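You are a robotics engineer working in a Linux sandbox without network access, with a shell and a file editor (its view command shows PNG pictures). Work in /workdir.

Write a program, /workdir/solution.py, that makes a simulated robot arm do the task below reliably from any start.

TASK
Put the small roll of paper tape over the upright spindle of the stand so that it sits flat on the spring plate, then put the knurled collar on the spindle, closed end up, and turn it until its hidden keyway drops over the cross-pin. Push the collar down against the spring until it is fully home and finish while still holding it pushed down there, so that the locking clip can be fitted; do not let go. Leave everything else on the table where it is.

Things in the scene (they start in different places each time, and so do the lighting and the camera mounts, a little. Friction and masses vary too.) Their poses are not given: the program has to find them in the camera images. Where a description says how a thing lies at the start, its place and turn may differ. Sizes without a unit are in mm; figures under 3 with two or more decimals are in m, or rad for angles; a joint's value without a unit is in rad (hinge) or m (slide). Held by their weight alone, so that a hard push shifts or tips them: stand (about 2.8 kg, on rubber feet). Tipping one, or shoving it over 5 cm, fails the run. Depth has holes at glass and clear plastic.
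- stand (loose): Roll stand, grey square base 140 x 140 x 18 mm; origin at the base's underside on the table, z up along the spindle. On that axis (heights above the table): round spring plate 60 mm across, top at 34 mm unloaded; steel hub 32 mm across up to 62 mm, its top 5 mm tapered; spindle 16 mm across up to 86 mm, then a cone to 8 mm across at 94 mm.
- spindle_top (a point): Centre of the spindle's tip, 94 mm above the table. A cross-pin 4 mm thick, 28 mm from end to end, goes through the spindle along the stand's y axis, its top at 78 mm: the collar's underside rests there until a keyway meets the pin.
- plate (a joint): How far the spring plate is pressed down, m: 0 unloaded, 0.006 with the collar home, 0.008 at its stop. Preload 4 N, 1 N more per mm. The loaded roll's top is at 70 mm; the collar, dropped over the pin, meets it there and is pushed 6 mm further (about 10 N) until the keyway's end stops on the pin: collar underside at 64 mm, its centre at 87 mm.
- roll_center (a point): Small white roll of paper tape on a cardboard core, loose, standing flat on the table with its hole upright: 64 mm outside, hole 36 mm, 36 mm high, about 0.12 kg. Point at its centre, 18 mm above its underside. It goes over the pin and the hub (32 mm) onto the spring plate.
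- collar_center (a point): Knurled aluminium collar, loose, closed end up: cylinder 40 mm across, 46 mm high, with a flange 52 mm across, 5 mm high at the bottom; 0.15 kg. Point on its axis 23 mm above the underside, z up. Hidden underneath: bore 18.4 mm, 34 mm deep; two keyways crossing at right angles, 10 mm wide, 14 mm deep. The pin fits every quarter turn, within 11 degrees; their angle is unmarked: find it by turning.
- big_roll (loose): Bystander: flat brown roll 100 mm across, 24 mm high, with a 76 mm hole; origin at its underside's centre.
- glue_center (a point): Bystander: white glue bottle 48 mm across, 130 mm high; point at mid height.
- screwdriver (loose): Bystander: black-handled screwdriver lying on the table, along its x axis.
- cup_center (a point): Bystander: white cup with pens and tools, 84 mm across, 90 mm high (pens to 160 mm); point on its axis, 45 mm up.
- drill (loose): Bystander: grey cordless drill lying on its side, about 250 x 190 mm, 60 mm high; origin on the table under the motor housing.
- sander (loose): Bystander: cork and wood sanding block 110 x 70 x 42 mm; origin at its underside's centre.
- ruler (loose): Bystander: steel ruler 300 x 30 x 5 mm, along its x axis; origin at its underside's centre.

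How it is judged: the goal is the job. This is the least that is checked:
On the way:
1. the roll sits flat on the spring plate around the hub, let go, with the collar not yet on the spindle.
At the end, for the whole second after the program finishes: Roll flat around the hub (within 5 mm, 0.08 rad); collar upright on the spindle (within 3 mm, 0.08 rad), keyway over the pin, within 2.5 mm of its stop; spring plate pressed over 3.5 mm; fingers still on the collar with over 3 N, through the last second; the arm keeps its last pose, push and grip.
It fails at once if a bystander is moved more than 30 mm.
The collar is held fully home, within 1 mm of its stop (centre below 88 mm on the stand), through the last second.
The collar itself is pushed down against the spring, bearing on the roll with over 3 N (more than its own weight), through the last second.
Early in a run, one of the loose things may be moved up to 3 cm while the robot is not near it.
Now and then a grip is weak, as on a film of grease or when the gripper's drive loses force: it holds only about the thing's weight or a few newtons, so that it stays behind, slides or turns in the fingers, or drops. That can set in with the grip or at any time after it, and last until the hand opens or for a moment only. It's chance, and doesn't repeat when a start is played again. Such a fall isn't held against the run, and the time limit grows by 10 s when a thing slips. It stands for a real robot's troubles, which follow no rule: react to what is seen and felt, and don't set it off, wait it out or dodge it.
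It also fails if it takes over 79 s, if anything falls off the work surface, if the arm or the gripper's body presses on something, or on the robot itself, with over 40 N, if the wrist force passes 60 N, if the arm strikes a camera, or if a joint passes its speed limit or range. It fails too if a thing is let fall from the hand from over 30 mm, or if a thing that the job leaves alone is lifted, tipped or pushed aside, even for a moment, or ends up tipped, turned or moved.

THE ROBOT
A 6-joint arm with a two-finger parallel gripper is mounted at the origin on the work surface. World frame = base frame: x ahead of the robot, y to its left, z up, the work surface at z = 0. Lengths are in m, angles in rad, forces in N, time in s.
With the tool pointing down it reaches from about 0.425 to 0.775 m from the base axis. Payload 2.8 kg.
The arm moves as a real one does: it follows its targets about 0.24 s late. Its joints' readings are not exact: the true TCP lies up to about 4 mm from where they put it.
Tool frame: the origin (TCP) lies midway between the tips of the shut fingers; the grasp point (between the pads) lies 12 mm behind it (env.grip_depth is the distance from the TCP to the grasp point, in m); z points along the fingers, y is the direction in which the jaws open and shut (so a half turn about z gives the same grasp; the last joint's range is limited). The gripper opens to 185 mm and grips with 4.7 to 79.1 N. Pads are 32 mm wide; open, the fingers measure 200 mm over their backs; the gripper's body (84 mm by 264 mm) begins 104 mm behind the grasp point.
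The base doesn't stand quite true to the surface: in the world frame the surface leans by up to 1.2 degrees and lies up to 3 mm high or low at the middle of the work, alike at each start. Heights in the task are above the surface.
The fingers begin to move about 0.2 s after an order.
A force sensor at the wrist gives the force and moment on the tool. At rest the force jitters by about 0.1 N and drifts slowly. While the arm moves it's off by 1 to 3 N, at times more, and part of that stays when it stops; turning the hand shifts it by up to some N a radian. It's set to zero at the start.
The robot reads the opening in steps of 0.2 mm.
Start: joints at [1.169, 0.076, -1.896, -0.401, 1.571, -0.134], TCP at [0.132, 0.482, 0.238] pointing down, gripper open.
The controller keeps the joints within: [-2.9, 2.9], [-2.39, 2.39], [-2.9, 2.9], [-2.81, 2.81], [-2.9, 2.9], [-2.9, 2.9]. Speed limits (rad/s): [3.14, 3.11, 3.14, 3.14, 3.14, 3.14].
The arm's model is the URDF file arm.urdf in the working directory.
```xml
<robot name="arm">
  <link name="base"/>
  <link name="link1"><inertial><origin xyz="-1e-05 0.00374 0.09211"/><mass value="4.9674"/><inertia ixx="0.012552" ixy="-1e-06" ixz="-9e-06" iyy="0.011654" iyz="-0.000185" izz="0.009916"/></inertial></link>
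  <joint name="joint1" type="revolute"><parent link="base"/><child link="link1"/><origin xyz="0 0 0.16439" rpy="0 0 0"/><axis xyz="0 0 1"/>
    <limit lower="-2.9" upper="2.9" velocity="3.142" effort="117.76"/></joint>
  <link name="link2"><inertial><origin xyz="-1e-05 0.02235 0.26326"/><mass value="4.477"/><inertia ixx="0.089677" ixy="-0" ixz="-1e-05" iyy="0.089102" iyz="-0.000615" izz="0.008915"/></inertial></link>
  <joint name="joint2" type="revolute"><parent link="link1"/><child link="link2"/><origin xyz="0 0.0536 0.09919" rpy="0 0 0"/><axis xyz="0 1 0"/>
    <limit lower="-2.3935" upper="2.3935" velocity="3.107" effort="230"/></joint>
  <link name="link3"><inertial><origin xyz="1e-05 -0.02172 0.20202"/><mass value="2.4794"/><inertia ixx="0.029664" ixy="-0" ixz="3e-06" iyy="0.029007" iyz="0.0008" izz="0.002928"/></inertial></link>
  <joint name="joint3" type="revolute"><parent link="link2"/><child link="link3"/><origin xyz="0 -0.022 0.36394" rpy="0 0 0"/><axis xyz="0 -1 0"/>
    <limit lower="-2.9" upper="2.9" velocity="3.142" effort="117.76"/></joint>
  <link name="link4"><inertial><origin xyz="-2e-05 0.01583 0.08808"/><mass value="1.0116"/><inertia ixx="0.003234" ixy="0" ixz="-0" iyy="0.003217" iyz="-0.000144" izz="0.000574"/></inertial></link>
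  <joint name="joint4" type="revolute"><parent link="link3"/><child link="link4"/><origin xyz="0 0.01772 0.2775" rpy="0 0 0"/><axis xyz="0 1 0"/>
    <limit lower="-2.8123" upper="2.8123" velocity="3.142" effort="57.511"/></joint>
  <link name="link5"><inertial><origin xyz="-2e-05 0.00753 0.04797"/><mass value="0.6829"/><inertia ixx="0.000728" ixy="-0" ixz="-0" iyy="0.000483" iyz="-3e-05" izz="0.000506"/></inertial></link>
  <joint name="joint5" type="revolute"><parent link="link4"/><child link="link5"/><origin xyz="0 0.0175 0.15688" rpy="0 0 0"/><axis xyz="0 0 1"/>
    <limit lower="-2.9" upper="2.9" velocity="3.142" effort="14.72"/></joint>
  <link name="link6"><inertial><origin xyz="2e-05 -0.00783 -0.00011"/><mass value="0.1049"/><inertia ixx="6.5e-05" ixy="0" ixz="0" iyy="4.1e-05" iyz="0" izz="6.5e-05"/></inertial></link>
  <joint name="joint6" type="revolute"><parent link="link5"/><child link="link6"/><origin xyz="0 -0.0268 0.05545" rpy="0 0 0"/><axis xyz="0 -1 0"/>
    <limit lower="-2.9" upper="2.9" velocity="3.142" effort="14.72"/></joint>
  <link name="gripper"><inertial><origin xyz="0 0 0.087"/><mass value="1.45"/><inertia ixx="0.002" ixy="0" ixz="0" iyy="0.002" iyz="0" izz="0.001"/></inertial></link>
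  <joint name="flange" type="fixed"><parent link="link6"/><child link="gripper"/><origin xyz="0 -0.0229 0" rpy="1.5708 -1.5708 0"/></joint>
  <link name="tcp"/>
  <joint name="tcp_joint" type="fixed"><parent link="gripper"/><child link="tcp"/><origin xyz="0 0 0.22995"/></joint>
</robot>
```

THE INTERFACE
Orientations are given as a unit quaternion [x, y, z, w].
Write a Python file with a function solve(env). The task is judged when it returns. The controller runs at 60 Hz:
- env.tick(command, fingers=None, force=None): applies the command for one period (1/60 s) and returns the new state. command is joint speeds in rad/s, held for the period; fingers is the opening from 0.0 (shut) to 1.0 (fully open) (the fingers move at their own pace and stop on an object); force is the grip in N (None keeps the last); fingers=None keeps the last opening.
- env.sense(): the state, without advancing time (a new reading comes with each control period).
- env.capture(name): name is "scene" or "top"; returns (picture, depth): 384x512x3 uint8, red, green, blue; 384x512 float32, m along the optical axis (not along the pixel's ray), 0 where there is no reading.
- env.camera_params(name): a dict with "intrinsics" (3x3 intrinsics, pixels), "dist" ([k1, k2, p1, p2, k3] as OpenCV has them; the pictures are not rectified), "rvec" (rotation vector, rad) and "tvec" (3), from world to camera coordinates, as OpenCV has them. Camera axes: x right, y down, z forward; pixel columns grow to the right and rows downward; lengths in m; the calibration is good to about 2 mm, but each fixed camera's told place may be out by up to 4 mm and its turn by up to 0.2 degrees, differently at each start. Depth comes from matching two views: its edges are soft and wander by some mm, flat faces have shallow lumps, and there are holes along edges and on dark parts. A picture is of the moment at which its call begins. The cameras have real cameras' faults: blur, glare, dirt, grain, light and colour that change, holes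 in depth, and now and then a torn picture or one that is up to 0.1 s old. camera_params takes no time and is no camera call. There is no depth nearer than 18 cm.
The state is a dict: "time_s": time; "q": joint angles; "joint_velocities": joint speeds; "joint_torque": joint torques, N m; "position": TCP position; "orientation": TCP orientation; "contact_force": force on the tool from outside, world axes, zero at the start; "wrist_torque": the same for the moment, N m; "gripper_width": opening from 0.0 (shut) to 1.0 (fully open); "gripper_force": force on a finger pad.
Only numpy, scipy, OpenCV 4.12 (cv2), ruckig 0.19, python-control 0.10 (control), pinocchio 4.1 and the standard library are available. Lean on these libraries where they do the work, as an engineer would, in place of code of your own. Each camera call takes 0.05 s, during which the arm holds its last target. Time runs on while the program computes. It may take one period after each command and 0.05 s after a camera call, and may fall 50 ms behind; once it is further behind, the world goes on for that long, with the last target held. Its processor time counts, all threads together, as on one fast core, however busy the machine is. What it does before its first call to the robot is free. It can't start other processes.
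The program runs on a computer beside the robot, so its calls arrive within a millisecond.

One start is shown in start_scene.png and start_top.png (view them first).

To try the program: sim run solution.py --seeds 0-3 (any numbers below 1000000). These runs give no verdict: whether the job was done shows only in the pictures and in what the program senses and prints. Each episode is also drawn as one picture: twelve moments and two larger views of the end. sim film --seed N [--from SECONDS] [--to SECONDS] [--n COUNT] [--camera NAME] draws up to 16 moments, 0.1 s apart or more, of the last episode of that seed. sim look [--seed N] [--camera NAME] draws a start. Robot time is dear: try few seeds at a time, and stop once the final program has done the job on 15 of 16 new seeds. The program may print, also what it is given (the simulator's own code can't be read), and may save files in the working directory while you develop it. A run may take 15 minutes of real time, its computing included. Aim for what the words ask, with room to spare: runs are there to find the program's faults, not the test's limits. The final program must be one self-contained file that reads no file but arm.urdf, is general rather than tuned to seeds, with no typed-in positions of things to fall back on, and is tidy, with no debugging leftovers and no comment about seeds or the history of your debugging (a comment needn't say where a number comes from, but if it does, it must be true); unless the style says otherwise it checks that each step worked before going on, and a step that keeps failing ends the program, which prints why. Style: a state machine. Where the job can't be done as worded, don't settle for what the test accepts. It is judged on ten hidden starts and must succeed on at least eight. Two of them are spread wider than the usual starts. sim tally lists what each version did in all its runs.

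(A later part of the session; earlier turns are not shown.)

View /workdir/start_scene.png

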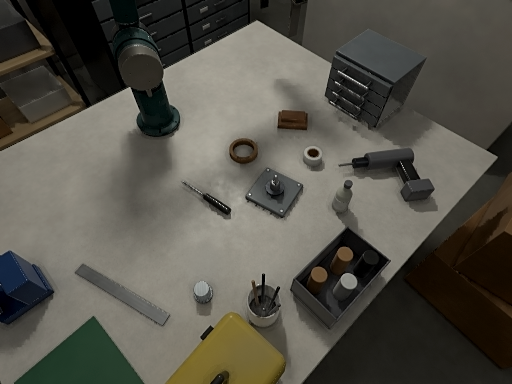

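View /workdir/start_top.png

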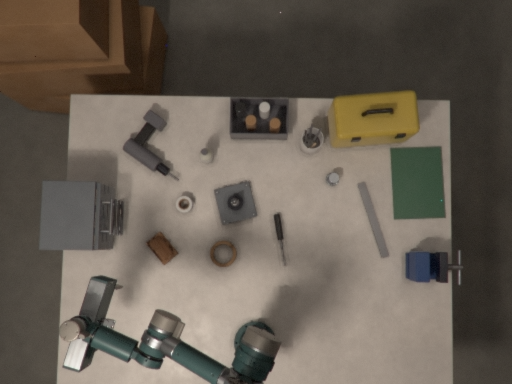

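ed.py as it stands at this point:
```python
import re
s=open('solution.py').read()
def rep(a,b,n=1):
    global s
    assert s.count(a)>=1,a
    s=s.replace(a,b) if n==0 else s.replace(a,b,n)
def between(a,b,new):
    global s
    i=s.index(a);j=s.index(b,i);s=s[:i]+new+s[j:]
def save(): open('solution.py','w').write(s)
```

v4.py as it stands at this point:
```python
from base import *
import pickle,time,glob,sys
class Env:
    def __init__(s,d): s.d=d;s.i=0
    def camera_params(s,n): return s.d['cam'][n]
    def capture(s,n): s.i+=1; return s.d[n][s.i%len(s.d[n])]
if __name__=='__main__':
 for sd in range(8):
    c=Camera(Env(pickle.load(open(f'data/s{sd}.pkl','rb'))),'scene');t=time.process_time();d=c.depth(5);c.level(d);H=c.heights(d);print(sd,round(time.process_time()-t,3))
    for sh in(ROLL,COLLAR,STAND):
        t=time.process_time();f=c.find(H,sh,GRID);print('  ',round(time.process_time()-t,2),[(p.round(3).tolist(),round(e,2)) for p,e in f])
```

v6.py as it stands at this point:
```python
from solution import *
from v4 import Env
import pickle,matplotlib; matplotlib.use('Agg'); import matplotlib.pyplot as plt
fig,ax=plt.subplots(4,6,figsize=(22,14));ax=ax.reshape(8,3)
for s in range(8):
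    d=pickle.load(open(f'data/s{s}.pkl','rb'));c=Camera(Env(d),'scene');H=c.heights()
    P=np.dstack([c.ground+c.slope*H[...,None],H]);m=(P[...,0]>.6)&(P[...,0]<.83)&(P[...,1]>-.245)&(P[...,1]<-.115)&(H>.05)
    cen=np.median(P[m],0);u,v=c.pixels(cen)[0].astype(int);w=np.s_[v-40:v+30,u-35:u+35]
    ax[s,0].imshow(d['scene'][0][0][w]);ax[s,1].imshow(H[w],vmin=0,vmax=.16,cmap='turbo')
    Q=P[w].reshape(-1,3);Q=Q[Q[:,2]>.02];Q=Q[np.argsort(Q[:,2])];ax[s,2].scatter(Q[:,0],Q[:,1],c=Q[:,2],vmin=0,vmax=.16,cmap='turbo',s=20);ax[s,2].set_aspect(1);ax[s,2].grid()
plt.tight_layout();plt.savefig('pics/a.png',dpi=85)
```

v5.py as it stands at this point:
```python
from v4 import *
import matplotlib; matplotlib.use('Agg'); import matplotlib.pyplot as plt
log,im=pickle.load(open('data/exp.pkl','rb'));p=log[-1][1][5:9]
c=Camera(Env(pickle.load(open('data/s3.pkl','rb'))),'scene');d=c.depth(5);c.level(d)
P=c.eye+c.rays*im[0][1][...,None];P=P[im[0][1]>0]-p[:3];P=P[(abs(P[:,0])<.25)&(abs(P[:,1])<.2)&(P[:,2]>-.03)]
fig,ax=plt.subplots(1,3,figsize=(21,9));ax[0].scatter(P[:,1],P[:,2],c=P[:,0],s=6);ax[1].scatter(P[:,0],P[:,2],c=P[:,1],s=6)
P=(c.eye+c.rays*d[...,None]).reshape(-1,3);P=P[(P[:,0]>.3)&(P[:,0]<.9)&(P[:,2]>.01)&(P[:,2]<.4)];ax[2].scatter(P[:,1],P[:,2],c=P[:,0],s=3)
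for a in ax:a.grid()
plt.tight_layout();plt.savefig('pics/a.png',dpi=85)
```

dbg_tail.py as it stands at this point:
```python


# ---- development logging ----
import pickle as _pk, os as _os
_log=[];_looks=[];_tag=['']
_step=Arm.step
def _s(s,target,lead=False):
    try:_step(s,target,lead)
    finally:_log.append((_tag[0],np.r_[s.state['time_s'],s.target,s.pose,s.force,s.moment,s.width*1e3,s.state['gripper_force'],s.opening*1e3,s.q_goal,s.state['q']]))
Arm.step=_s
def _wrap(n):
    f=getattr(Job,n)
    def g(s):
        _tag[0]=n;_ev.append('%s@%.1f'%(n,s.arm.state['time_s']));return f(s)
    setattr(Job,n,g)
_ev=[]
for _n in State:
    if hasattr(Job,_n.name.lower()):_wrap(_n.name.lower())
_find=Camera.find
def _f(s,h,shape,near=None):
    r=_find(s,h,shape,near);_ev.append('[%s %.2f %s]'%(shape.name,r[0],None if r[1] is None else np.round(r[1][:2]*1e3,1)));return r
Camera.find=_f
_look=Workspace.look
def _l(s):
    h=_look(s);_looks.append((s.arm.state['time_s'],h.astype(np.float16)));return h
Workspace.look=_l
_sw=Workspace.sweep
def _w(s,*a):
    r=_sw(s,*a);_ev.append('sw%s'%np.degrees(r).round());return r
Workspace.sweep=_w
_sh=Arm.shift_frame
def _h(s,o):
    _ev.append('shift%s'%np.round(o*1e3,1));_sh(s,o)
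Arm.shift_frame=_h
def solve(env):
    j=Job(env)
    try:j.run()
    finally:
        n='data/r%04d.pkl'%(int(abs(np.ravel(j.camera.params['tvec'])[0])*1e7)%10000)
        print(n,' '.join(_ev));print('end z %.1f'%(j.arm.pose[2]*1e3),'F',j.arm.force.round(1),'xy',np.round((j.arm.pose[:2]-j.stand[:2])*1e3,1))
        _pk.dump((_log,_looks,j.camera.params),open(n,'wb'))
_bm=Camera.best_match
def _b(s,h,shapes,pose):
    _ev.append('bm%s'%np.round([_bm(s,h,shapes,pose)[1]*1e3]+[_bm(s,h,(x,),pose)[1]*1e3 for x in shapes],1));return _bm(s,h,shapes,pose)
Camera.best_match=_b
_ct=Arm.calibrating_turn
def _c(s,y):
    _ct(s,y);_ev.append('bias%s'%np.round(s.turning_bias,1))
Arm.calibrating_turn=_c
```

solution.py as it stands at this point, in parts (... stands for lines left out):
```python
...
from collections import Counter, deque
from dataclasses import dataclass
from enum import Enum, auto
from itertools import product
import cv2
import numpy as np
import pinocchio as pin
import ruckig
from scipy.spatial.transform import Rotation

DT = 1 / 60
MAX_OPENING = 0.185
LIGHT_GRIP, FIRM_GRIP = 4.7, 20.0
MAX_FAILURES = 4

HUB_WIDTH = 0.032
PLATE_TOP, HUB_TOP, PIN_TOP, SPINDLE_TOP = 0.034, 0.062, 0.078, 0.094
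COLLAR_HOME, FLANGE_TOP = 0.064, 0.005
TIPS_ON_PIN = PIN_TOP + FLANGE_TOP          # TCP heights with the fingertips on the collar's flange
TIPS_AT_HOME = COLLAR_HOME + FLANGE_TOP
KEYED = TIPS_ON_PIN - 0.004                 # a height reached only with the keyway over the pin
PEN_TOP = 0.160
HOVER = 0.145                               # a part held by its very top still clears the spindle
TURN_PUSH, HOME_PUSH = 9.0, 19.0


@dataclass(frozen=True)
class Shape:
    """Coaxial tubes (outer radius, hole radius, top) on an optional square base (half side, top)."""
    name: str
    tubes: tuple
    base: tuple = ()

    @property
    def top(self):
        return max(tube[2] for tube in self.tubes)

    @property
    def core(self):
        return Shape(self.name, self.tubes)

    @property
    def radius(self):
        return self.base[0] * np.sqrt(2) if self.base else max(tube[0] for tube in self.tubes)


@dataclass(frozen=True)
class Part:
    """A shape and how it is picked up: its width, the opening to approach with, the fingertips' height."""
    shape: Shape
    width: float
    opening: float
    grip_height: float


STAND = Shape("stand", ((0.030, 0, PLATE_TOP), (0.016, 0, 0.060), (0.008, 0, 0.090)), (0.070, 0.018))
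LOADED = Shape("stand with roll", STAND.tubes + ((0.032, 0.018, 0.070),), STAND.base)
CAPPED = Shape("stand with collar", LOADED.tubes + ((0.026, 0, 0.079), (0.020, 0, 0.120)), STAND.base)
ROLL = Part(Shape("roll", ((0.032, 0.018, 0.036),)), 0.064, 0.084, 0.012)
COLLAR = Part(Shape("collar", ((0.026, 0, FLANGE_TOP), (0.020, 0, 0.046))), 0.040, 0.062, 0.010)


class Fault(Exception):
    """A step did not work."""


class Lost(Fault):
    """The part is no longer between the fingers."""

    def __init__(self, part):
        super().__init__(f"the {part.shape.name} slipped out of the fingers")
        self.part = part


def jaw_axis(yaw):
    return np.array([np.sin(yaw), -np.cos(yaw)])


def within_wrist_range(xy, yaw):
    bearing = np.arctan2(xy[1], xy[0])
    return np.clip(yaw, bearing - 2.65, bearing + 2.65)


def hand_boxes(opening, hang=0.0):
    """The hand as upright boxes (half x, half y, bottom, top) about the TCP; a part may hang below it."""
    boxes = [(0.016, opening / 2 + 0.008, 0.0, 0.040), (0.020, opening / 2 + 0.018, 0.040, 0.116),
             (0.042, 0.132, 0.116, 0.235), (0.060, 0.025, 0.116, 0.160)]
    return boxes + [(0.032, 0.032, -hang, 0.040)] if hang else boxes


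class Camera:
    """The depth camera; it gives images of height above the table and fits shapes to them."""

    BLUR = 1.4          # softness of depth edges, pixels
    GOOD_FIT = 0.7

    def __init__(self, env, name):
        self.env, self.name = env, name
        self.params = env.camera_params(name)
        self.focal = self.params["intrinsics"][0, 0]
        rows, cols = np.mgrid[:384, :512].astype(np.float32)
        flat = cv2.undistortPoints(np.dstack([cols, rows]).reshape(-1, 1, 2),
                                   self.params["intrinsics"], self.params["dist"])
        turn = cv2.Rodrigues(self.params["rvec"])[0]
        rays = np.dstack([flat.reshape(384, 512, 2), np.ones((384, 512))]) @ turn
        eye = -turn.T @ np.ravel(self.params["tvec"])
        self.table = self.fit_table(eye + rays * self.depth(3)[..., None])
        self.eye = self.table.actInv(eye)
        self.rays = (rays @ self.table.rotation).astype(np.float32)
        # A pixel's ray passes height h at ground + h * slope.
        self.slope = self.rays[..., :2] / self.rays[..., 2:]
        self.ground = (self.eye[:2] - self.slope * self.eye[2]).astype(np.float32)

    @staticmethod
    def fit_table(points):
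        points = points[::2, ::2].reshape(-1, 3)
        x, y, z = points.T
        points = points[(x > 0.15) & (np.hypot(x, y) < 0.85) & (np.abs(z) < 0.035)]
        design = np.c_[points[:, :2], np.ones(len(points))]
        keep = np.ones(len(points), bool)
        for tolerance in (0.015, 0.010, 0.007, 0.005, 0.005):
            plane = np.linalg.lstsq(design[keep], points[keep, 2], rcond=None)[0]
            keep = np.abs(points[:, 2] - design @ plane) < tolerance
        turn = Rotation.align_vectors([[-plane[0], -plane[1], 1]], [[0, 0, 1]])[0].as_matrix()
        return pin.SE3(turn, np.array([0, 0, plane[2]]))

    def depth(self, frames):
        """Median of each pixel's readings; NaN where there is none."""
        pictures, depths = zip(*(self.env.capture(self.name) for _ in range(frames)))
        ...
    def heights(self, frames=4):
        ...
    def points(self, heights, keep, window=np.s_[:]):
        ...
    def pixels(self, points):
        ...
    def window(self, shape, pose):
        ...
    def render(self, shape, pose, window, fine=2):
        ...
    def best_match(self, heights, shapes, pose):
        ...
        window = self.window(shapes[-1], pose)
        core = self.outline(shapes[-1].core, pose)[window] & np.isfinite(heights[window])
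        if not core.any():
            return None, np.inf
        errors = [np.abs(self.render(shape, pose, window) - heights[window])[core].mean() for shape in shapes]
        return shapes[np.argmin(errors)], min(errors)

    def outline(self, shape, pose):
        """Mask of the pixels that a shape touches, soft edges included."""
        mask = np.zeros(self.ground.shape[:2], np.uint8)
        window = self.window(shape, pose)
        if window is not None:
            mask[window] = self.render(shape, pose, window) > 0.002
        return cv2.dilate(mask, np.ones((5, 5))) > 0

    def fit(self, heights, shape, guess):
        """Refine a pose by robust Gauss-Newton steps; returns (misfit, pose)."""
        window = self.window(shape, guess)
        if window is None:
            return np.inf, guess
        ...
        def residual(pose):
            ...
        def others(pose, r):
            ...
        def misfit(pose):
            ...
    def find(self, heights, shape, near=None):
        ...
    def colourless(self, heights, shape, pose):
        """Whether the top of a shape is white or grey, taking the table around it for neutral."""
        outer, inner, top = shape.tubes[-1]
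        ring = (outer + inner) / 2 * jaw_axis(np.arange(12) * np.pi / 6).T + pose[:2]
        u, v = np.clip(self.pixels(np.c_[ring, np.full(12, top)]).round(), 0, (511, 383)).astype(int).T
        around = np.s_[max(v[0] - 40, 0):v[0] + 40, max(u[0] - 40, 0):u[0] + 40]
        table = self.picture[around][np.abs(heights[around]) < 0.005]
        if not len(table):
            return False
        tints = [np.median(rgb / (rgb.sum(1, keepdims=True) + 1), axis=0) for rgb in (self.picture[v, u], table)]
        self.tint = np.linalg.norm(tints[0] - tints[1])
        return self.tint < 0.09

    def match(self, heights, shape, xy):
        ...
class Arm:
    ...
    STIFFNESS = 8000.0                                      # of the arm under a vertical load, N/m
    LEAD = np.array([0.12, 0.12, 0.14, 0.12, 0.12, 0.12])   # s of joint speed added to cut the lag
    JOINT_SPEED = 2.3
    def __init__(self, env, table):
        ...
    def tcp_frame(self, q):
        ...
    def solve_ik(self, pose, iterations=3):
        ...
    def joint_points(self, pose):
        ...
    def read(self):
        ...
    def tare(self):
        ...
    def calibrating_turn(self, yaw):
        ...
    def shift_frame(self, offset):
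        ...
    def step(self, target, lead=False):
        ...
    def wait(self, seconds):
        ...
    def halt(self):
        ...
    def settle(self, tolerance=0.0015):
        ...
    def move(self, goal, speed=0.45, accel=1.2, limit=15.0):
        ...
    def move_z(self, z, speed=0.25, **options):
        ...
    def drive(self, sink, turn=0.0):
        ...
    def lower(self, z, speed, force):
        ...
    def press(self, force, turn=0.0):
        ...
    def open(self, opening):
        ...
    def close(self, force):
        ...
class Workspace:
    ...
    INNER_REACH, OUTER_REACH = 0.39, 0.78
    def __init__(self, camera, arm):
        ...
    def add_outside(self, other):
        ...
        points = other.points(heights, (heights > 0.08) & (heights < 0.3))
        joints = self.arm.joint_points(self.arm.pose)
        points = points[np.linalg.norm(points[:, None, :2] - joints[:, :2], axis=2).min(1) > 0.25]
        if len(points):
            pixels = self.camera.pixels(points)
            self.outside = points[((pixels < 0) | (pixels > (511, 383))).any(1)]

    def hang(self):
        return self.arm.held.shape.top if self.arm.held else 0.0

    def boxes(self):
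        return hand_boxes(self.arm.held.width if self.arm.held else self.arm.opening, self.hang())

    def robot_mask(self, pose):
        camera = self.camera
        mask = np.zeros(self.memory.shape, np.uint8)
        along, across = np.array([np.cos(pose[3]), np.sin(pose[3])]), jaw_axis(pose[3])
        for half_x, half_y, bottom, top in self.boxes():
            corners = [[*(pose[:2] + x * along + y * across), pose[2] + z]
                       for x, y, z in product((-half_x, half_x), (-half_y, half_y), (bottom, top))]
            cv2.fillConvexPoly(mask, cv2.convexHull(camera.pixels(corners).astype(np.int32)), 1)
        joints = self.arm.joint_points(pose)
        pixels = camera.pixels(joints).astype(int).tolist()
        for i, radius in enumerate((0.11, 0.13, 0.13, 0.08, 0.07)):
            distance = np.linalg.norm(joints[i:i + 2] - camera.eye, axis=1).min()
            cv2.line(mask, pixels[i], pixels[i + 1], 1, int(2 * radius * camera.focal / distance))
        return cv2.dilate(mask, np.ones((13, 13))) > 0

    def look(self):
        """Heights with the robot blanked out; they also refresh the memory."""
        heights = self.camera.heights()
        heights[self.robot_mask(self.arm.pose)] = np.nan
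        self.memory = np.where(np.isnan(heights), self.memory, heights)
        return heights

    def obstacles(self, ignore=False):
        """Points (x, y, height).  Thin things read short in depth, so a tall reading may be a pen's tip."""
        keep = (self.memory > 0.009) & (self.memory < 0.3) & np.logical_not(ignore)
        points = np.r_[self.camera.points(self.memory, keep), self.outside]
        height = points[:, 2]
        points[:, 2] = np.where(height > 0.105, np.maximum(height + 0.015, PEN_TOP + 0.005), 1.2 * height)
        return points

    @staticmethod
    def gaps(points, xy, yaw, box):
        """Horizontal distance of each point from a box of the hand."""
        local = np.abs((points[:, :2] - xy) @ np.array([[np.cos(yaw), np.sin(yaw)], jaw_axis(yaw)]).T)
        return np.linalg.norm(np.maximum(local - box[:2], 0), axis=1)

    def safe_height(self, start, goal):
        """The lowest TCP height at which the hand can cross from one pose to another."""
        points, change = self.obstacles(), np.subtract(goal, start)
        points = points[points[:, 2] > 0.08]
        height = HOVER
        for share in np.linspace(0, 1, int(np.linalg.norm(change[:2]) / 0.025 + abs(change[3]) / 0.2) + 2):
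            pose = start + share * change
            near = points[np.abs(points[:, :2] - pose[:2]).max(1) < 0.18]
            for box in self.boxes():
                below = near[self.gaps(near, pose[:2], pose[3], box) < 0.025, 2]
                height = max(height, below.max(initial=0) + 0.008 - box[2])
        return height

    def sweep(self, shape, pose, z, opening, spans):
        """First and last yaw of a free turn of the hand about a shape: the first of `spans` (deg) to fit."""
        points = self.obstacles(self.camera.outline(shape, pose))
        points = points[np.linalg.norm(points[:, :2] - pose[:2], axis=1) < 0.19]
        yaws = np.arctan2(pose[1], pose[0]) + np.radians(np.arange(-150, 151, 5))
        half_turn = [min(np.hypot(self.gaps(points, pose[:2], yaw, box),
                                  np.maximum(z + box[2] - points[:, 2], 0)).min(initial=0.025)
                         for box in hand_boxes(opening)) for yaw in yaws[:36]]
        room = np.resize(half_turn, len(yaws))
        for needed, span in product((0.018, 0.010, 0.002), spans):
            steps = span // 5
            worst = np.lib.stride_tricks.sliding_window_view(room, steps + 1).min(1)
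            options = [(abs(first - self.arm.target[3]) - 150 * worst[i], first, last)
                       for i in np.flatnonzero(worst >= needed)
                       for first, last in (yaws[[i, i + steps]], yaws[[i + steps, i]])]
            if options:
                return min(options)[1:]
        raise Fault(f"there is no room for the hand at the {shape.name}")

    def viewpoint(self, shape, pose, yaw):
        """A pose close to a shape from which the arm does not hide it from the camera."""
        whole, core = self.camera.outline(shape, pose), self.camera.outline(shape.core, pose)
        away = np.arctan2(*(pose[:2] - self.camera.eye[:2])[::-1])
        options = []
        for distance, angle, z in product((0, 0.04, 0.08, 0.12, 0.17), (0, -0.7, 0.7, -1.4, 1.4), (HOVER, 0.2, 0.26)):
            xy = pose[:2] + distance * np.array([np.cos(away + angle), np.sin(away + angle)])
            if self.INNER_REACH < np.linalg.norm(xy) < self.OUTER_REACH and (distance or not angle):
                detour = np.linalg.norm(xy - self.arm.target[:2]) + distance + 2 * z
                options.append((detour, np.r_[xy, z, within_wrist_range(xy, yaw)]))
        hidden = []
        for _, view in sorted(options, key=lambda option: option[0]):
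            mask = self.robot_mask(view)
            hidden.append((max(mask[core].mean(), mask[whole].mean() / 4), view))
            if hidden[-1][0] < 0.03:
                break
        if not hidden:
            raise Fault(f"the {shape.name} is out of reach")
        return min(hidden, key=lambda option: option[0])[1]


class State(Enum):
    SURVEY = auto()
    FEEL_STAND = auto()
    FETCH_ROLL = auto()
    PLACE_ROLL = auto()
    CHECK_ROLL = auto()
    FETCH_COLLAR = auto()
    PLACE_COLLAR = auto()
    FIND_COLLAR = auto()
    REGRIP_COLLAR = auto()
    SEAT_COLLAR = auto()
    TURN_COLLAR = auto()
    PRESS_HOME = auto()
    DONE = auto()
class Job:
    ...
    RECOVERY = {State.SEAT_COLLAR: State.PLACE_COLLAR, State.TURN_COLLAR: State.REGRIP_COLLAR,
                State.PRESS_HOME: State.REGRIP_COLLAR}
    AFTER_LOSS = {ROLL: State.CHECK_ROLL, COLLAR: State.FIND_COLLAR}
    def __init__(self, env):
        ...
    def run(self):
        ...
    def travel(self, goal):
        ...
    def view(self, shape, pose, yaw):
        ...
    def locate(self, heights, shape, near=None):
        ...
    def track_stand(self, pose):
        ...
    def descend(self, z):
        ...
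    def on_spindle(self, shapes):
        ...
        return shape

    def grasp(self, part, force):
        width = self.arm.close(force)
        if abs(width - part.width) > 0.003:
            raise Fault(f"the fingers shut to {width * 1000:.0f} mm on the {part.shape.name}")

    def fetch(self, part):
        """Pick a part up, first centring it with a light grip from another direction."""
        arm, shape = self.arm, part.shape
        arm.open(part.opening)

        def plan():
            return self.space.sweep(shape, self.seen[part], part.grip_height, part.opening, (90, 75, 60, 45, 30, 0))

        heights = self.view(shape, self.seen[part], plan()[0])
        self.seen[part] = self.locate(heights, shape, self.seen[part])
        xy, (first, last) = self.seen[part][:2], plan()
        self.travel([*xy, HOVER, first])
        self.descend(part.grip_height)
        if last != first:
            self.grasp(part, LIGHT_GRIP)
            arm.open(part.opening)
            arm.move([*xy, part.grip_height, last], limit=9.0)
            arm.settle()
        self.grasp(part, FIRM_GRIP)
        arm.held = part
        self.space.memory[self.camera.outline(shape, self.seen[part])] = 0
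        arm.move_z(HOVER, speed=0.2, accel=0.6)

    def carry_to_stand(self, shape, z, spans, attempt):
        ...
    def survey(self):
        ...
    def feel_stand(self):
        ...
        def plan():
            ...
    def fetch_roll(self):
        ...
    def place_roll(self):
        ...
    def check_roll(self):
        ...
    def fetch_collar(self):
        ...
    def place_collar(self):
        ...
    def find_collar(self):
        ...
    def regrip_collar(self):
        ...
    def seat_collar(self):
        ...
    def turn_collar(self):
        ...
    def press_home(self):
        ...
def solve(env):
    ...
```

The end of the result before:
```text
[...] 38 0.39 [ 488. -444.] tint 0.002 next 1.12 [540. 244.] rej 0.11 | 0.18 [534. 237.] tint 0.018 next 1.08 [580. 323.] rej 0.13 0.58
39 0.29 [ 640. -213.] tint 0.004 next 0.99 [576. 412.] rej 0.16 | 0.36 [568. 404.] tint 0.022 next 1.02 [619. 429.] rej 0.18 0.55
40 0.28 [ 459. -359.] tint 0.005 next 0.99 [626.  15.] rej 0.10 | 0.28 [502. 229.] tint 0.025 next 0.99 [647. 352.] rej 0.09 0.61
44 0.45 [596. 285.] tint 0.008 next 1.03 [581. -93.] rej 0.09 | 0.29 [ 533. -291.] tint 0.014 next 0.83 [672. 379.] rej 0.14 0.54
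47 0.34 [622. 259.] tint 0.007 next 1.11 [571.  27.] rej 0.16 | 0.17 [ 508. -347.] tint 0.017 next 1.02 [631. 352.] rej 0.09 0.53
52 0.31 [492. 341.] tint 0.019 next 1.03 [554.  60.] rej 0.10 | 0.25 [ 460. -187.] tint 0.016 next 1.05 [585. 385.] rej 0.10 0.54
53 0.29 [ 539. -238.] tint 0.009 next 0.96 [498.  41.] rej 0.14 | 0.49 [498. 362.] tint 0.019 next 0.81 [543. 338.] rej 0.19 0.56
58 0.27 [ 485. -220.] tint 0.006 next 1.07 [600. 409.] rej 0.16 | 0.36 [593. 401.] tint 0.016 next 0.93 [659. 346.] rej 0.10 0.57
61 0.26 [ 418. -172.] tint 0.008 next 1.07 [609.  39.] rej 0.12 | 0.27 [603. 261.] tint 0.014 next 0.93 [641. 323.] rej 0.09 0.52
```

```bash
cd /workdir; cat > e6.py <<'E'
from ed import *
rep('''        self.tint = np.linalg.norm(tints[0] - tints[1])
        return self.tint < 0.09
''','''        return np.linalg.norm(tints[0] - tints[1]) < 0.07
''')
rep('''    def outline(self, shape, pose):
        """Mask of the pixels that a shape touches, soft edges included."""
        mask = np.zeros(self.ground.shape[:2], np.uint8)
        window = self.window(shape, pose)
        if window is not None:
            mask[window] = self.render(shape, pose, window) > 0.002
        return cv2.dilate(mask, np.ones((5, 5))) > 0
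''','''    def expected(self, shape, pose):
        """A whole image of heights with nothing in it but the shape."""
        image = np.zeros(self.ground.shape[:2], np.float32)
        window = self.window(shape, pose)
        if window is not None:
            image[window] = self.render(shape, pose, window)
        return image

    def outline(self, shape, pose):
        """Mask of the pixels that a shape touches, soft edges included."""
        return cv2.dilate(self.expected(shape, pose), np.ones((5, 5))) > 0.002

    def sharpen(self, heights):
        """Undo the slope that soft depth leaves behind every far edge."""
        distance = np.linalg.norm(self.ground - np.float32(self.eye[:2]), axis=2)
        rise = sum(a * b for a, b in zip(np.gradient(heights), np.gradient(distance)))
        high = cv2.dilate(np.nan_to_num(heights, nan=-1.0), np.ones((5, 5)))
        low = cv2.erode(np.nan_to_num(heights, nan=1.0), np.ones((5, 5)))
        return np.where((rise < 0) & (high - low > 0.012), np.where(2 * heights > high + low, high, low), heights)
''')
between("    def obstacles(","        height = points[:, 2]",'''    def without(self, shape, pose):
        """The remembered heights, less what a shape accounts for."""
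        ceiling = cv2.dilate(self.camera.expected(shape, pose), np.ones((3, 3))) + 0.007
        return np.where(self.memory < ceiling, np.float32(0), self.memory)

    def obstacles(self, heights):
        """Points (x, y, height).  Thin things read short in depth, so a tall reading may be a pen's tip."""
        heights = self.camera.sharpen(heights)
        points = np.r_[self.camera.points(heights, (heights > 0.009) & (heights < 0.3)), self.outside]
''')
rep("self.obstacles(), np","self.obstacles(self.memory), np")
rep('''        points = self.obstacles(self.camera.outline(shape, pose))
        points = points[np.linalg.norm(points[:, :2] - pose[:2], axis=1) < 0.19]
''','''        points = self.neighbours(shape, pose)
''')
rep('''    def sweep(self''','''    def neighbours(self, shape, pose):
        points = self.obstacles(self.without(shape, pose))
        distance = np.linalg.norm(points[:, :2] - pose[:2], axis=1)
        return points[(distance > shape.core.radius + 0.003) & (distance < 0.19)]

    def sweep(self''')
rep("        self.space.memory[self.camera.outline(shape, self.seen[part])] = 0\n","        self.space.memory = self.space.without(shape, self.seen[part])\n")
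save()
E
python e6.py; cat > v10.py <<'E'
from solution import *
from v4 import Env
import pickle,time,matplotlib; matplotlib.use('Agg'); import matplotlib.pyplot as plt
Env.sense=lambda s:s.d['s']
S=list(range(8))+[11,14,17,18,21,22,26,27,29,32,34,36,38,39,40,44,47,52,53,58,61]
fig,ax=plt.subplots(5,6,figsize=(22,18));ax=iter(ax.flat)
for s in S:
    j=Job(Env(pickle.load(open(f'data/s{s}.pkl','rb'))));j.survey();o=[]
    for sh,p,z,op,sp in [(P.shape,j.seen[P],P.grip_height,P.opening,(90,75,60,45,30,0)) for P in(ROLL,COLLAR)]+[(STAND,j.stand,PLATE_TOP,.068,(90,75,60,45)),(STAND,j.stand,.046,.084,(0,)),(LOADED,j.stand,TIPS_AT_HOME,.062,(110,90))]:
        pts=j.space.neighbours(sh,p)
        try:
            t=time.process_time();y=j.space.sweep(sh,p,z,op,sp);t=time.process_time()-t
            room=min(np.hypot(j.space.gaps(pts,p[:2],a,b),np.maximum(z+b[2]-pts[:,2],0)).min(initial=.099) for b in hand_boxes(op) for a in np.linspace(*y,20))
            o.append('%3d/%2d'%(round(abs(np.degrees(y[0]-y[1]))),room*1e3))
        except Fault: y=();room=0;o.append(' NONE ')
        if not sh.base and(room<.017 or abs(y[0]-y[1])<.6):
            a=next(ax,None)
            if a is None:continue
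            q=pts[np.argsort(pts[:,2])];a.scatter(q[:,0],q[:,1],c=q[:,2],vmin=0,vmax=.17,cmap='turbo',s=8);a.add_patch(plt.Circle(p[:2],sh.radius,fill=False));a.set_title(f'{s} {sh.name} {o[-1]}');a.set_aspect(1);a.set_xlim(p[0]-.15,p[0]+.15);a.set_ylim(p[1]-.15,p[1]+.15)
            for yy in y:
                for b in hand_boxes(op):
                    c=np.array([p[:2]+u*b[0]*np.array([np.cos(yy),np.sin(yy)])+v*b[1]*jaw_axis(yy) for u,v in((1,1),(1,-1),(-1,-1),(-1,1),(1,1))]);a.plot(*c.T,'k',lw=.6)
    print(s,o,len(j.space.outside),round(t,3))
plt.tight_layout();plt.savefig('pics/a.png',dpi=85)
E
python v10.py
```

View /workdir/pics/a.png

```text
0 [' 90/28', ' 90/21', ' 90/25', '  0/25', '110/27'] 6600 0.023
1 [' 90/44', ' 90/43', ' 90/50', '  0/51', '110/46'] 7207 0.024
2 [' 60/20', ' 60/26', ' 90/53', '  0/54', '110/64'] 6186 0.017
3 [' 75/18', ' 90/43', ' 90/80', '  0/77', '110/95'] 6184 0.019
4 [' 90/28', '  0/28', ' 90/42', '  0/42', '110/46'] 7747 0.018
5 [' 90/69', ' 75/19', ' 90/80', '  0/77', '110/95'] 6443 0.017
6 [' 90/99', ' 90/38', ' 60/12', '  0/17', '110/90'] 6885 0.016
7 ['  0/27', ' 90/99', ' 90/81', '  0/79', '110/95'] 6832 0.017
11 [' 90/50', ' NONE ', ' 90/48', '  0/69', '110/52'] 7682 0.02
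14 ['  0/15', ' 90/34', ' 90/28', '  0/28', '110/23'] 5662 0.023
17 [' 90/24', '  0/24', ' 90/68', '  0/66', '110/83'] 6264 0.019
18 [' 90/55', ' 45/21', ' 90/31', '  0/41', '110/37'] 6332 0.02
21 [' 30/19', ' 45/10', ' 90/83', '  0/95', '110/94'] 6465 0.019
22 ['  0/25', ' 75/21', ' 90/56', '  0/74', '110/65'] 6872 0.02
26 ['  0/25', '  0/24', ' 90/34', '  0/36', '110/39'] 6226 0.017
27 [' 90/22', ' 90/26', ' 90/25', '  0/66', '110/24'] 6277 0.023
29 [' 90/52', ' 90/99', ' 90/31', '  0/46', '110/19'] 6890 0.024
32 [' 90/40', '  0/18', ' 90/58', '  0/58', '110/61'] 5848 0.018
34 [' 90/47', ' 30/19', ' 90/86', '  0/86', '110/99'] 6868 0.017
36 [' 90/18', '  0/32', ' 90/33', '  0/39', '110/52'] 6427 0.017
38 [' 90/55', ' 45/18', ' 90/80', '  0/91', '110/92'] 6354 0.017
39 [' 30/18', '  0/ 3', ' 90/25', '  0/30', '110/20'] 7084 0.026
40 [' 90/31', ' 90/76', ' 90/26', '  0/29', '110/19'] 7446 0.025
44 [' 45/18', ' 90/95', ' 90/24', '  0/24', '110/19'] 7198 0.024
47 ['  0/21', ' 90/99', ' 90/67', '  0/78', '110/99'] 7059 0.017
52 [' 45/20', ' 90/33', ' 90/85', '  0/90', '110/96'] 6645 0.018
53 [' 90/41', ' NONE ', ' 90/61', '  0/58', '110/78'] 6131 0.018
58 [' 90/79', ' 30/20', ' 90/26', '  0/30', '110/19'] 7828 0.026
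61 [' 90/27', ' 60/11', ' 90/34', '  0/66', '110/39'] 6732 0.017
```

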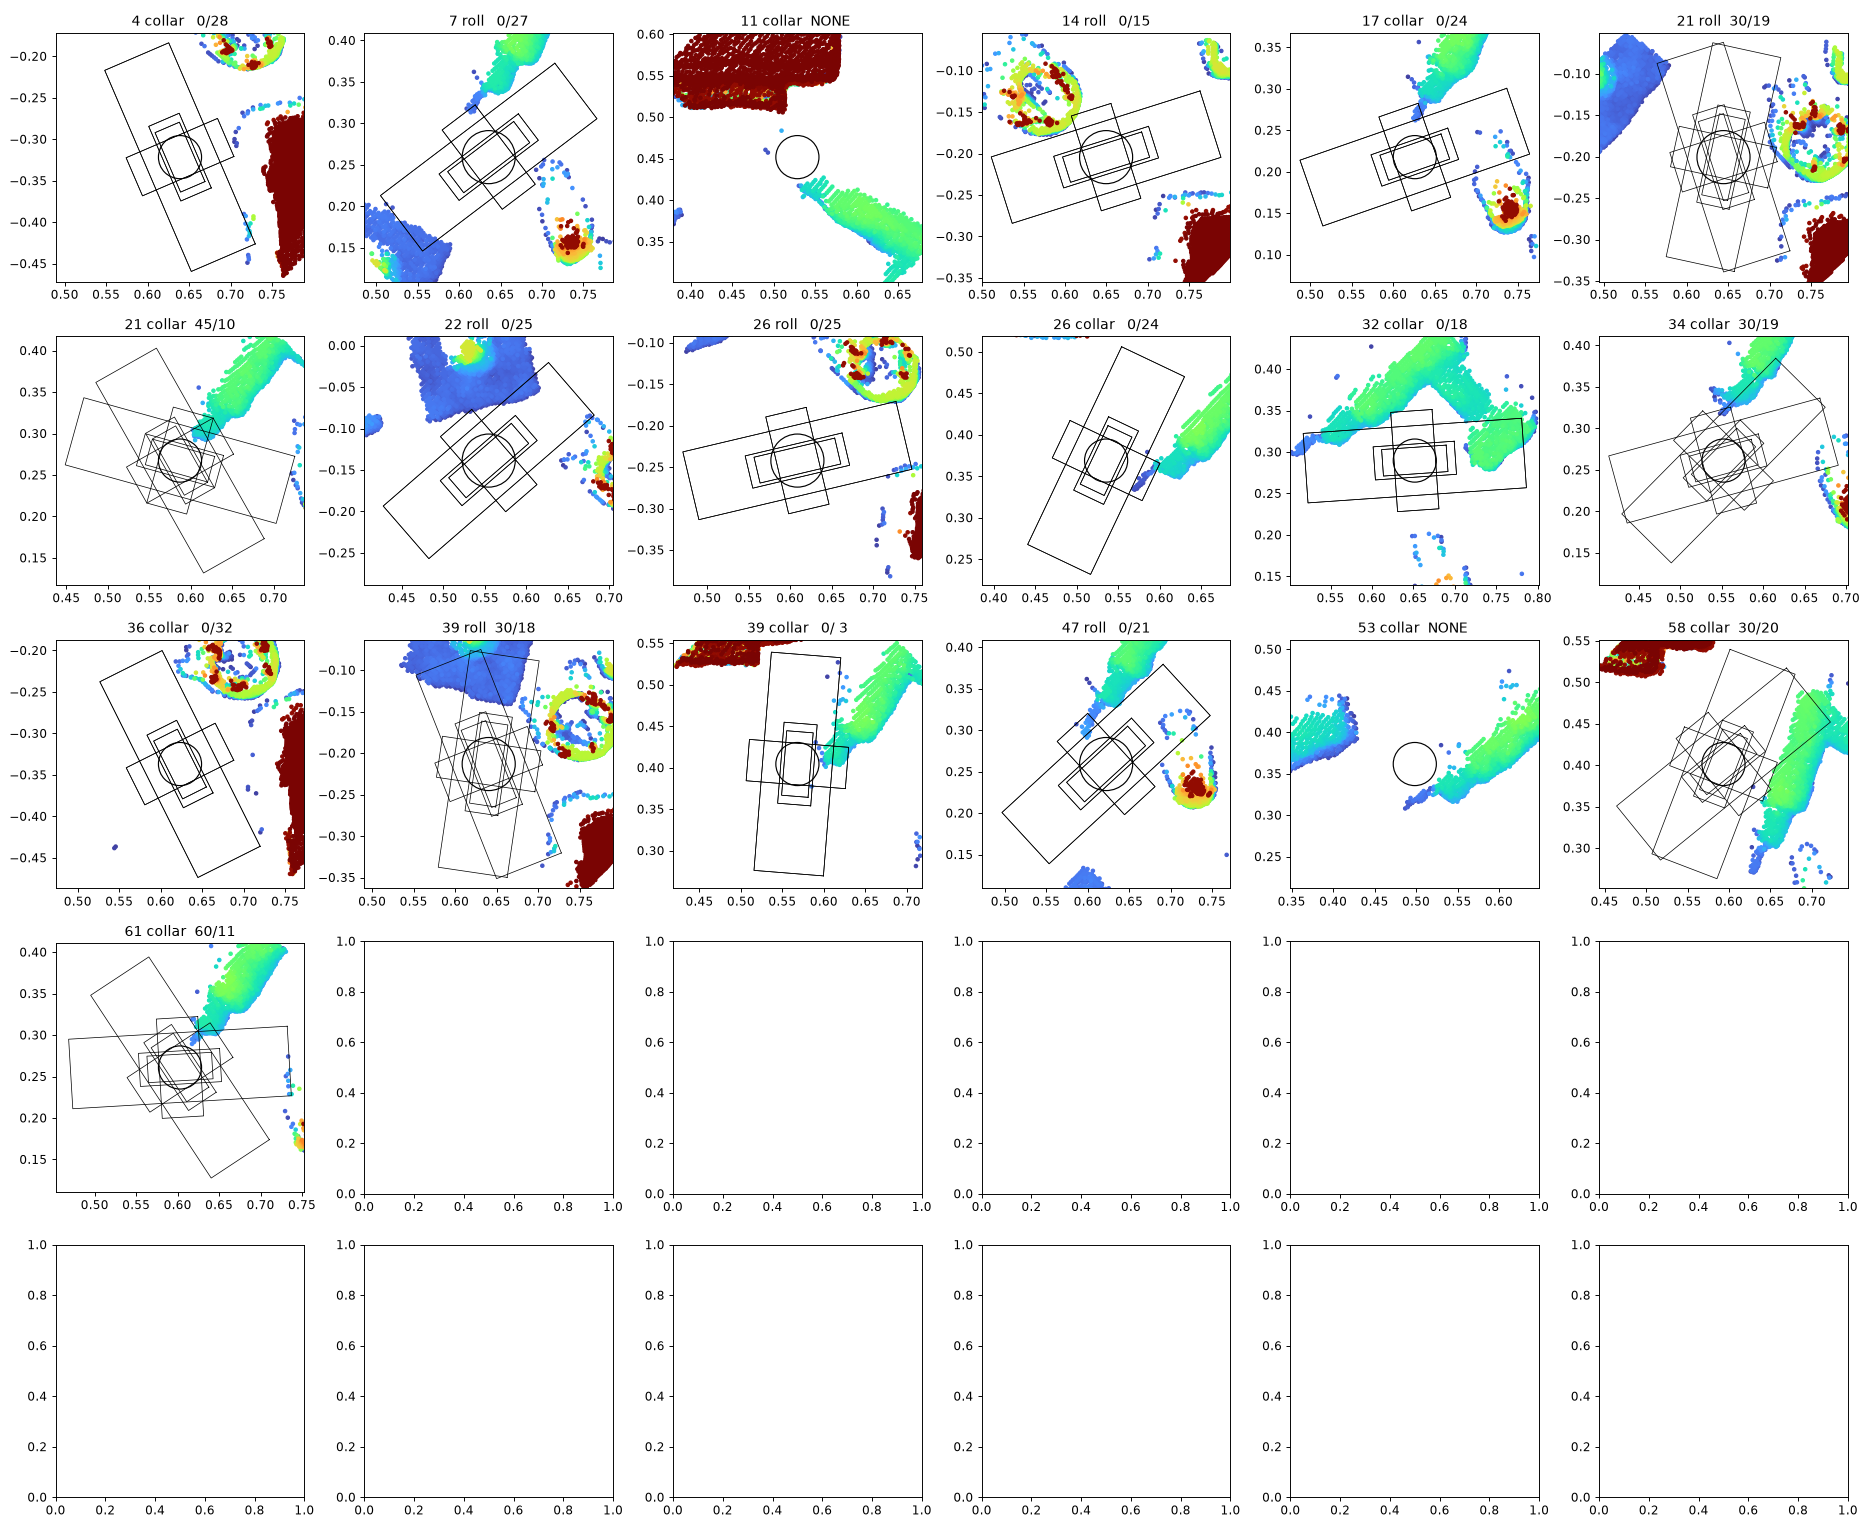

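```bash
cd /workdir; cat > e7.py <<'E'
from ed import *
rep("(distance < 0.19)]","(distance < 0.22)]")
between("    def sweep(self","    def viewpoint",'''    def room(self, points, pose, opening):
        """Distance from the hand to the nearest point, counted up to 25 mm."""
        return min(np.hypot(self.gaps(points, pose[:2], pose[3], box),
                            np.maximum(pose[2] + box[2] - points[:, 2], 0)).min(initial=0.025)
                   for box in hand_boxes(opening))

    def sweep(self, shape, pose, z, opening, spans, least=0.002):
        """First and last yaw of a free turn of the hand about a shape: the first of `spans` (deg) to fit."""
        points = self.neighbours(shape, pose)
        yaws = np.arctan2(pose[1], pose[0]) + np.radians(np.arange(-150, 151, 5))
        room = np.resize([self.room(points, np.r_[pose[:2], z, yaw], opening) for yaw in yaws[:36]], len(yaws))
        for needed, span in product((0.018, 0.010, least), spans):
            steps = span // 5
            worst = np.lib.stride_tricks.sliding_window_view(room, steps + 1).min(1)
            options = [(abs(first - self.arm.target[3]) - 150 * worst[i], first, last)
                       for i in np.flatnonzero(worst >= needed)
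                       for first, last in (yaws[[i, i + steps]], yaws[[i + steps, i]])]
            if options:
                return min(options)[1:]
        raise Fault(f"there is no room for the hand at the {shape.name}")

    def hemmed_in(self, part, pose):
        """Whether something is too close to a part for it to be gripped low and lifted straight up."""
        points = self.neighbours(part.shape, pose)
        touching = np.linalg.norm(points[:, :2] - pose[:2], axis=1) < part.shape.radius + 0.008
        room = max(self.room(points, np.r_[pose[:2], part.grip_height, yaw], part.opening)
                   for yaw in np.radians(np.arange(0, 180, 5)))
        return room < 0.008 or np.count_nonzero(points[touching, 2] > 0.025) > 3

    def way_out(self, part, hand):
        """The (x, y) to which the hand can draw a hemmed-in part for the most room."""
        points = self.neighbours(part.shape, np.r_[hand[:2], 0])

        def clearances(xy):
            around = np.linalg.norm(points[:, :2] - xy, axis=1).min(initial=0.07) - part.shape.radius
            return np.array([around, self.room(points, np.r_[xy, hand[2:]], part.opening)])

        floor = np.minimum(clearances(hand[:2]) - 0.003, 0.010)
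        options = []
        for angle in np.radians(np.arange(0, 360, 15)):
            for distance in np.arange(0.01, 0.061, 0.01):
                xy = hand[:2] + distance * jaw_axis(angle)
                clear = clearances(xy)
                if (clear < floor).any() or not self.INNER_REACH < np.linalg.norm(xy) < self.OUTER_REACH - 0.015:
                    break
                options.append((clear.sum() - 0.1 * distance, *xy))
        return np.array(max(options)[1:]) if options else hand[:2]

''')
between("    def fetch(self, part):","        self.travel([*xy, HOVER, first])",'''    def inspect(self, part):
        """Look at a part from close by, the hand already turned as it will probably grip."""
        pose = self.seen[part]
        yaw, _ = self.space.sweep(part.shape, pose, part.grip_height, part.opening, CENTRING_TURNS, least=0)
        self.seen[part] = self.locate(self.view(part.shape, pose, yaw), part.shape, pose)

    def draw_clear(self, part):
        """Pinch a part by its top, above its neighbours, and move it away from them just off the table."""
        arm, pose, z = self.arm, self.seen[part], part.shape.top - 0.012
        yaw, _ = self.space.sweep(part.shape, pose, z, part.opening, (0,))
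        goal = self.space.way_out(part, np.r_[pose[:2], z, yaw])
        self.travel([*pose[:2], HOVER, yaw])
        self.descend(z)
        self.grasp(part, FIRM_GRIP)
        self.space.memory = self.space.without(part.shape, pose)
        arm.move_z(z + 0.004, speed=0.03)
        arm.move([*goal, z + 0.004, yaw], speed=0.06, accel=0.3, limit=8.0)
        arm.move_z(z + 0.001, speed=0.03)
        arm.open(part.opening)
        self.seen[part] = np.r_[goal, 0]

    def fetch(self, part):
        """Pick a part up, first centring it with a light grip from another direction where there is room."""
        arm, shape = self.arm, part.shape
        arm.open(part.opening)
        self.inspect(part)
        if self.space.hemmed_in(part, self.seen[part]):
            self.draw_clear(part)
            self.inspect(part)
        xy = self.seen[part][:2]
        first, last = self.space.sweep(shape, self.seen[part], part.grip_height, part.opening, CENTRING_TURNS)
''')
rep("MAX_FAILURES = 4\n","MAX_FAILURES = 4\nCENTRING_TURNS = (90, 75, 60, 45, 30, 0)     # degrees between the two grips on a part, best first\n")
save()
E
python e7.py; cat > v11.py <<'E'
from solution import *
from v4 import Env
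import pickle,time
Env.sense=lambda s:s.d['s']
S=list(range(8))+[11,14,17,18,21,22,26,27,29,32,34,36,38,39,40,44,47,52,53,58,61]
for s in S:
    j=Job(Env(pickle.load(open(f'data/s{s}.pkl','rb'))));j.survey()
    for P in(ROLL,COLLAR):
        p=j.seen[P]
        if j.space.hemmed_in(P,p):
            z=P.shape.top-.012
            try:
                t=time.process_time();y,_=j.space.sweep(P.shape,p,z,P.opening,(0,));g=j.space.way_out(P,np.r_[p[:2],z,y]);t=time.process_time()-t;pts=j.space.neighbours(P.shape,p)
                print(s,P.shape.name,'yaw',np.degrees(y).round(),'room',j.space.room(pts,np.r_[p[:2],z,y],P.opening).round(4),'go',((g-p[:2])*1e3).round(),'after',max(j.space.room(pts,np.r_[g,P.grip_height,a],P.opening) for a in np.arange(0,3.2,.08)).round(4),round(t,2))
            except Fault as f:print(s,f)
E
python v11.py
```

```text
11 there is no room for the hand at the collar
39 collar yaw 50.0 room 0.0032 go [-52. -30.] after 0.025 0.1
53 collar yaw 141.0 room 0.0111 go [-17.  10.] after 0.0169 0.1
```

```bash
cd /workdir; cat > e8.py <<'E'
from ed import *
between("def hand_boxes(","class Camera:",'''def hand_boxes(opening, hang=0.0):
    """Fingertips, finger roots, body and the bracket on its side, and a part hanging below if there is one."""
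    boxes = [Box(0.016, opening / 2 + 0.008, 0.0, 0.040), Box(0.020, opening / 2 + 0.018, 0.040, 0.116),
             Box(0.042, 0.132, 0.116, 0.235), Box(0.030, 0.025, 0.116, 0.160, centre_x=-0.030)]
    return boxes + [Box(0.032, 0.032, -hang, 0.040)] if hang else boxes


''')
rep('''STAND = Shape(''','''@dataclass(frozen=True)
class Box:
    """An upright box fixed to the hand; heights are above the TCP."""
    half_x: float
    half_y: float
    bottom: float
    top: float
    centre_x: float = 0.0

    def corners(self, pose):
        x, y, z = np.transpose(list(product((-self.half_x, self.half_x), (-self.half_y, self.half_y),
                                            (self.bottom, self.top))))
        return np.c_[np.c_[x + self.centre_x, y] @ hand_axes(pose[3]), z] + pose[:3]

    def gaps(self, points, pose):
        """Horizontal distance of each point from the box."""
        local = (points[:, :2] - pose[:2]) @ hand_axes(pose[3]).T - (self.centre_x, 0)
        return np.hypot(*np.maximum(np.abs(local) - (self.half_x, self.half_y), 0).T)


STAND = Shape(''')
rep('''def within_wrist_range''','''def hand_axes(yaw):
    return np.array([[np.cos(yaw), np.sin(yaw)], jaw_axis(yaw)])


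def within_wrist_range''')
between("        along, across = np","        joints = self.arm.joint_points(pose)\n        pixels",'''        for box in self.boxes():
            cv2.fillConvexPoly(mask, cv2.convexHull(camera.pixels(box.corners(pose)).astype(np.int32)), 1)
''')
between("    @staticmethod\n    def gaps","    def safe_height","")
rep("near[self.gaps(near, pose[:2], pose[3], box) < 0.025, 2]","near[box.gaps(near, pose) < 0.025, 2]")
rep("0.008 - box[2])","0.008 - box.bottom)")
between("    def room(self","    def sweep",'''    @staticmethod
    def room(points, pose, opening):
        """Distance from the hand to the nearest point, counted up to 25 mm."""
        room = 0.025
        for box in hand_boxes(opening):
            near = points[points[:, 2] > pose[2] + box.bottom - room]
            below = np.maximum(pose[2] + box.bottom - near[:, 2], 0)
            room = np.hypot(box.gaps(near, pose), below).min(initial=room)
        return room

''')
rep("room = np.resize([self.room(points, np.r_[pose[:2], z, yaw], opening) for yaw in yaws[:36]], len(yaws))","room = np.array([self.room(points, np.r_[pose[:2], z, yaw], opening) for yaw in yaws])")
rep("np.arange(0, 180, 5)","np.arange(0, 360, 5)")
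between("    def hang(self):","    def robot_mask",'''    def boxes(self):
        part = self.arm.held
        return hand_boxes(part.width, part.shape.top) if part else hand_boxes(self.arm.opening)

''')
save()
E
python e8.py; python v11.py; sed -i 's/def _w(s,\*a):/def _w(s,*a,**k):/; s/_sw(s,\*a)/_sw(s,*a,**k)/' dbg_tail.py;  cat solution.py dbg_tail.py > dbg.py; for s in 11 39 53 14; do sim run dbg.py --seeds $s; done
```

```text
39 collar yaw 50.0 room 0.0032 go [-52. -30.] after 0.025 0.1
53 collar yaw 141.0 room 0.0111 go [-17.  10.] after 0.0169 0.09
seed 11: ran (61.52 s, 3.08 s of it while the program computed)
  peaks (forces smoothed over 0.04 s; joint_speed as a share of its limit): {'wrist_N': 18.81, 'joint_speed': 0.51}
  printed:
    40.2 s, FETCH_COLLAR: there is no room for the hand at the collar
    40.8 s, FETCH_COLLAR: there is no room for the hand at the collar
    Collar held home with 20 N at 60.2 s.
    data/r7692.pkl survey@0.1 [stand 0.22 [613.5  17.8]] [roll 0.41 [ 523.2 -365.6]] [collar 0.56 [528.1 453.1]] feel_stand@0.1 sw[ 77. -13.] [stand 0.24 [613.7  17.3]] sw[ 77. -13.] [stand 0.15 [612.7  19.1]] bias(-2.1-0.3j) shift[ 1.2  0.5 -1.8] fetch_roll@12.0 sw[ -15. -105.] [roll 0.25 [ 526.9 -384.9]] sw[ -16. -106.] place_roll@20.9 sw[-108. -108.] [stand 0.23 [612.   17.8]] sw[-108. -108.] check_roll@27.5 [stand 0.69 [612.7  19.8]] [stand with roll 0.30 [612.5  17.1]] bm[ 3.1 15.2  3.1] fetch_collar@29.0 sw[-109.  -19.] [collar 0.80 [432.7 544.3]] [collar 0.62 [527.4 454.2]] sw[91. 91.] sw[91.  1.] [collar 0.65 [531.3 458. ]] fetch_collar@40.2 sw[91.  1.] [collar inf [441.1 539.8]] [collar 0.64 [531.9 456.9]] fetch_collar@40.8 sw[91.  1.] [collar inf [436.2 542.3]] [collar 0.58 [532.3 456.6]] sw[91. 91.] sw[93. 93.] [collar 0.39 [587.4 462.9]] sw[93. 93.] place_collar@51.2 sw[ 92. -18.] [stand with roll 0.28 [611.5  17.1]] sw[ 92. -18.] turn_collar@56.1 press_home@57.9
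    end z 68.8 F [-4.1  0.7 19.7] xy [1.2 0.2]
seed 11 drawn, picture: /workdir/pics/film_45_11.png
1 run
seed 39: ran (69.57 s, 1.97 s of it while the program computed)
  peaks (forces smoothed over 0.04 s; joint_speed as a share of its limit): {'wrist_N': 18.81, 'joint_speed': 0.56}
  printed:
    24.9 s, PLACE_ROLL: the roll caught on the pin or the hub
    30.9 s, PLACE_ROLL: the roll caught on the pin or the hub
    35.8 s, PLACE_ROLL: the roll caught on the pin or the hub
    Collar held home with 20 N at 68.3 s.
    data/r6424.pkl survey@0.1 [stand 0.19 [621.8 -55.8]] [roll 0.28 [ 640.5 -212.9]] [collar 0.41 [567.8 402.9]] feel_stand@0.1 sw[ 10. -80.] [stand 0.19 [621.7 -56. ]] sw[ 10. -80.] [stand inf [621.6 -57.5]] bias(1.3-0.3j) shift[-2.4 -2.5  5.2] fetch_roll@11.6 sw[-8. 22.] [roll 0.30 [ 640.5 -212.8]] sw[-8. 22.] place_roll@20.0 sw[10. 10.] [stand 0.20 [621.2 -51. ]] sw[5. 5.] place_roll@24.9 sw[5. 5.] [stand 0.19 [620.2 -49.4]] sw[-55. -55.] place_roll@30.9 sw[-55. -55.] [stand 0.18 [619.7 -49.6]] sw[-55. -55.] place_roll@35.8 sw[-55. -55.] [stand 0.20 [617.  -48.1]] sw[-54. -54.] check_roll@42.5 [stand 0.67 [618.8 -48.7]] [stand with roll 0.23 [617.3 -47.2]] bm[ 2.8 16.3  2.8] fetch_collar@43.8 sw[-55.  35.] [collar 0.36 [567.6 403.4]] sw[-5. -5.] sw[-6. 84.] [collar 0.23 [542.1 364.7]] sw[ 4. 64.] place_collar@58.6 sw[ 66. -44.] [stand with roll 0.25 [617.1 -46.8]] sw[ -29. -139.] turn_collar@64.2 press_home@66.0
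    end z 68.8 F [-3.8 -1.9 19.6] xy [ 2.  -3.6]
seed 39 drawn, picture: /workdir/pics/film_46_39.png
1 run
seed 53: ran (47.63 s, 1.36 s of it while the program computed)
  peaks (forces smoothed over 0.04 s; joint_speed as a share of its limit): {'wrist_N': 18.72, 'joint_speed': 0.51}
  printed:
    Collar held home with 18 N at 46.3 s.
    data/r3980.pkl survey@0.1 [stand 0.17 [443.   55.4]] [roll 0.22 [ 539.5 -238.7]] [collar 0.47 [499.3 359.1]] feel_stand@0.1 sw[ 77. -13.] [stand 0.19 [443.4  56.6]] sw[ 77. -13.] [stand inf None] bias(2.1+2.3j) shift[-0.6 -6.2 -1.2] fetch_roll@11.6 sw[-14.  76.] [roll 0.36 [ 539.6 -238.1]] sw[-14.  76.] place_roll@20.2 sw[77. 77.] [stand 0.18 [442.7  55.8]] sw[77. 77.] check_roll@26.5 [stand 0.66 [441.8  57.3]] [stand with roll 0.25 [443.1  56.4]] bm[ 3.  13.6  3. ] fetch_collar@27.9 sw[ 76. -14.] [collar 0.39 [473.3 355.7]] sw[132. 162.] place_collar@36.0 sw[157.  47.] [stand with roll 0.24 [442.7  57.4]] sw[157.  47.] turn_collar@40.4 press_home@44.1
    end z 68.8 F [-2.5  0.8 18.1] xy [-0.1  2.5]
seed 53 drawn, picture: /workdir/pics/film_47_53.png
1 run
seed 14: ran (47.75 s, 1.37 s of it while the program computed)
  peaks (forces smoothed over 0.04 s; joint_speed as a share of its limit): {'wrist_N': 20.21, 'joint_speed': 0.6}
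  printed:
    Collar held home with 20 N at 46.5 s.
    data/r1790.pkl survey@0.1 [stand 0.16 [623.  104.4]] [roll 0.29 [ 649.8 -204.6]] [collar 0.23 [401.5 238.3]] feel_stand@0.1 sw[ 75. -15.] [stand 0.19 [623.3 103.8]] sw[ 74. -16.] [stand 0.11 [622.1 105.6]] bias(-0.5+0.2j) shift[-0.1 -3.8 -4.1] fetch_roll@11.9 sw[128. 128.] [roll 0.30 [ 649.6 -204.7]] sw[128. 128.] place_roll@19.9 sw[159. 159.] [stand 0.19 [623.4 104.2]] sw[159. 159.] check_roll@27.3 [stand 0.65 [621.3 105.9]] [stand with roll 0.23 [623.7 104.2]] bm[ 2.7 13.7  2.7] fetch_collar@28.7 sw[161.  71.] [collar 0.47 [388.3 243.3]] sw[162.  72.] place_collar@36.5 sw[ 84. -26.] [stand with roll 0.21 [623.4 104.7]] sw[ 84. -26.] turn_collar@40.9 press_home@44.0
    end z 68.6 F [-5.6 -2.1 20.4] xy [0.4 0.1]
seed 14 drawn, picture: /workdir/pics/film_48_14.png
1 run
```

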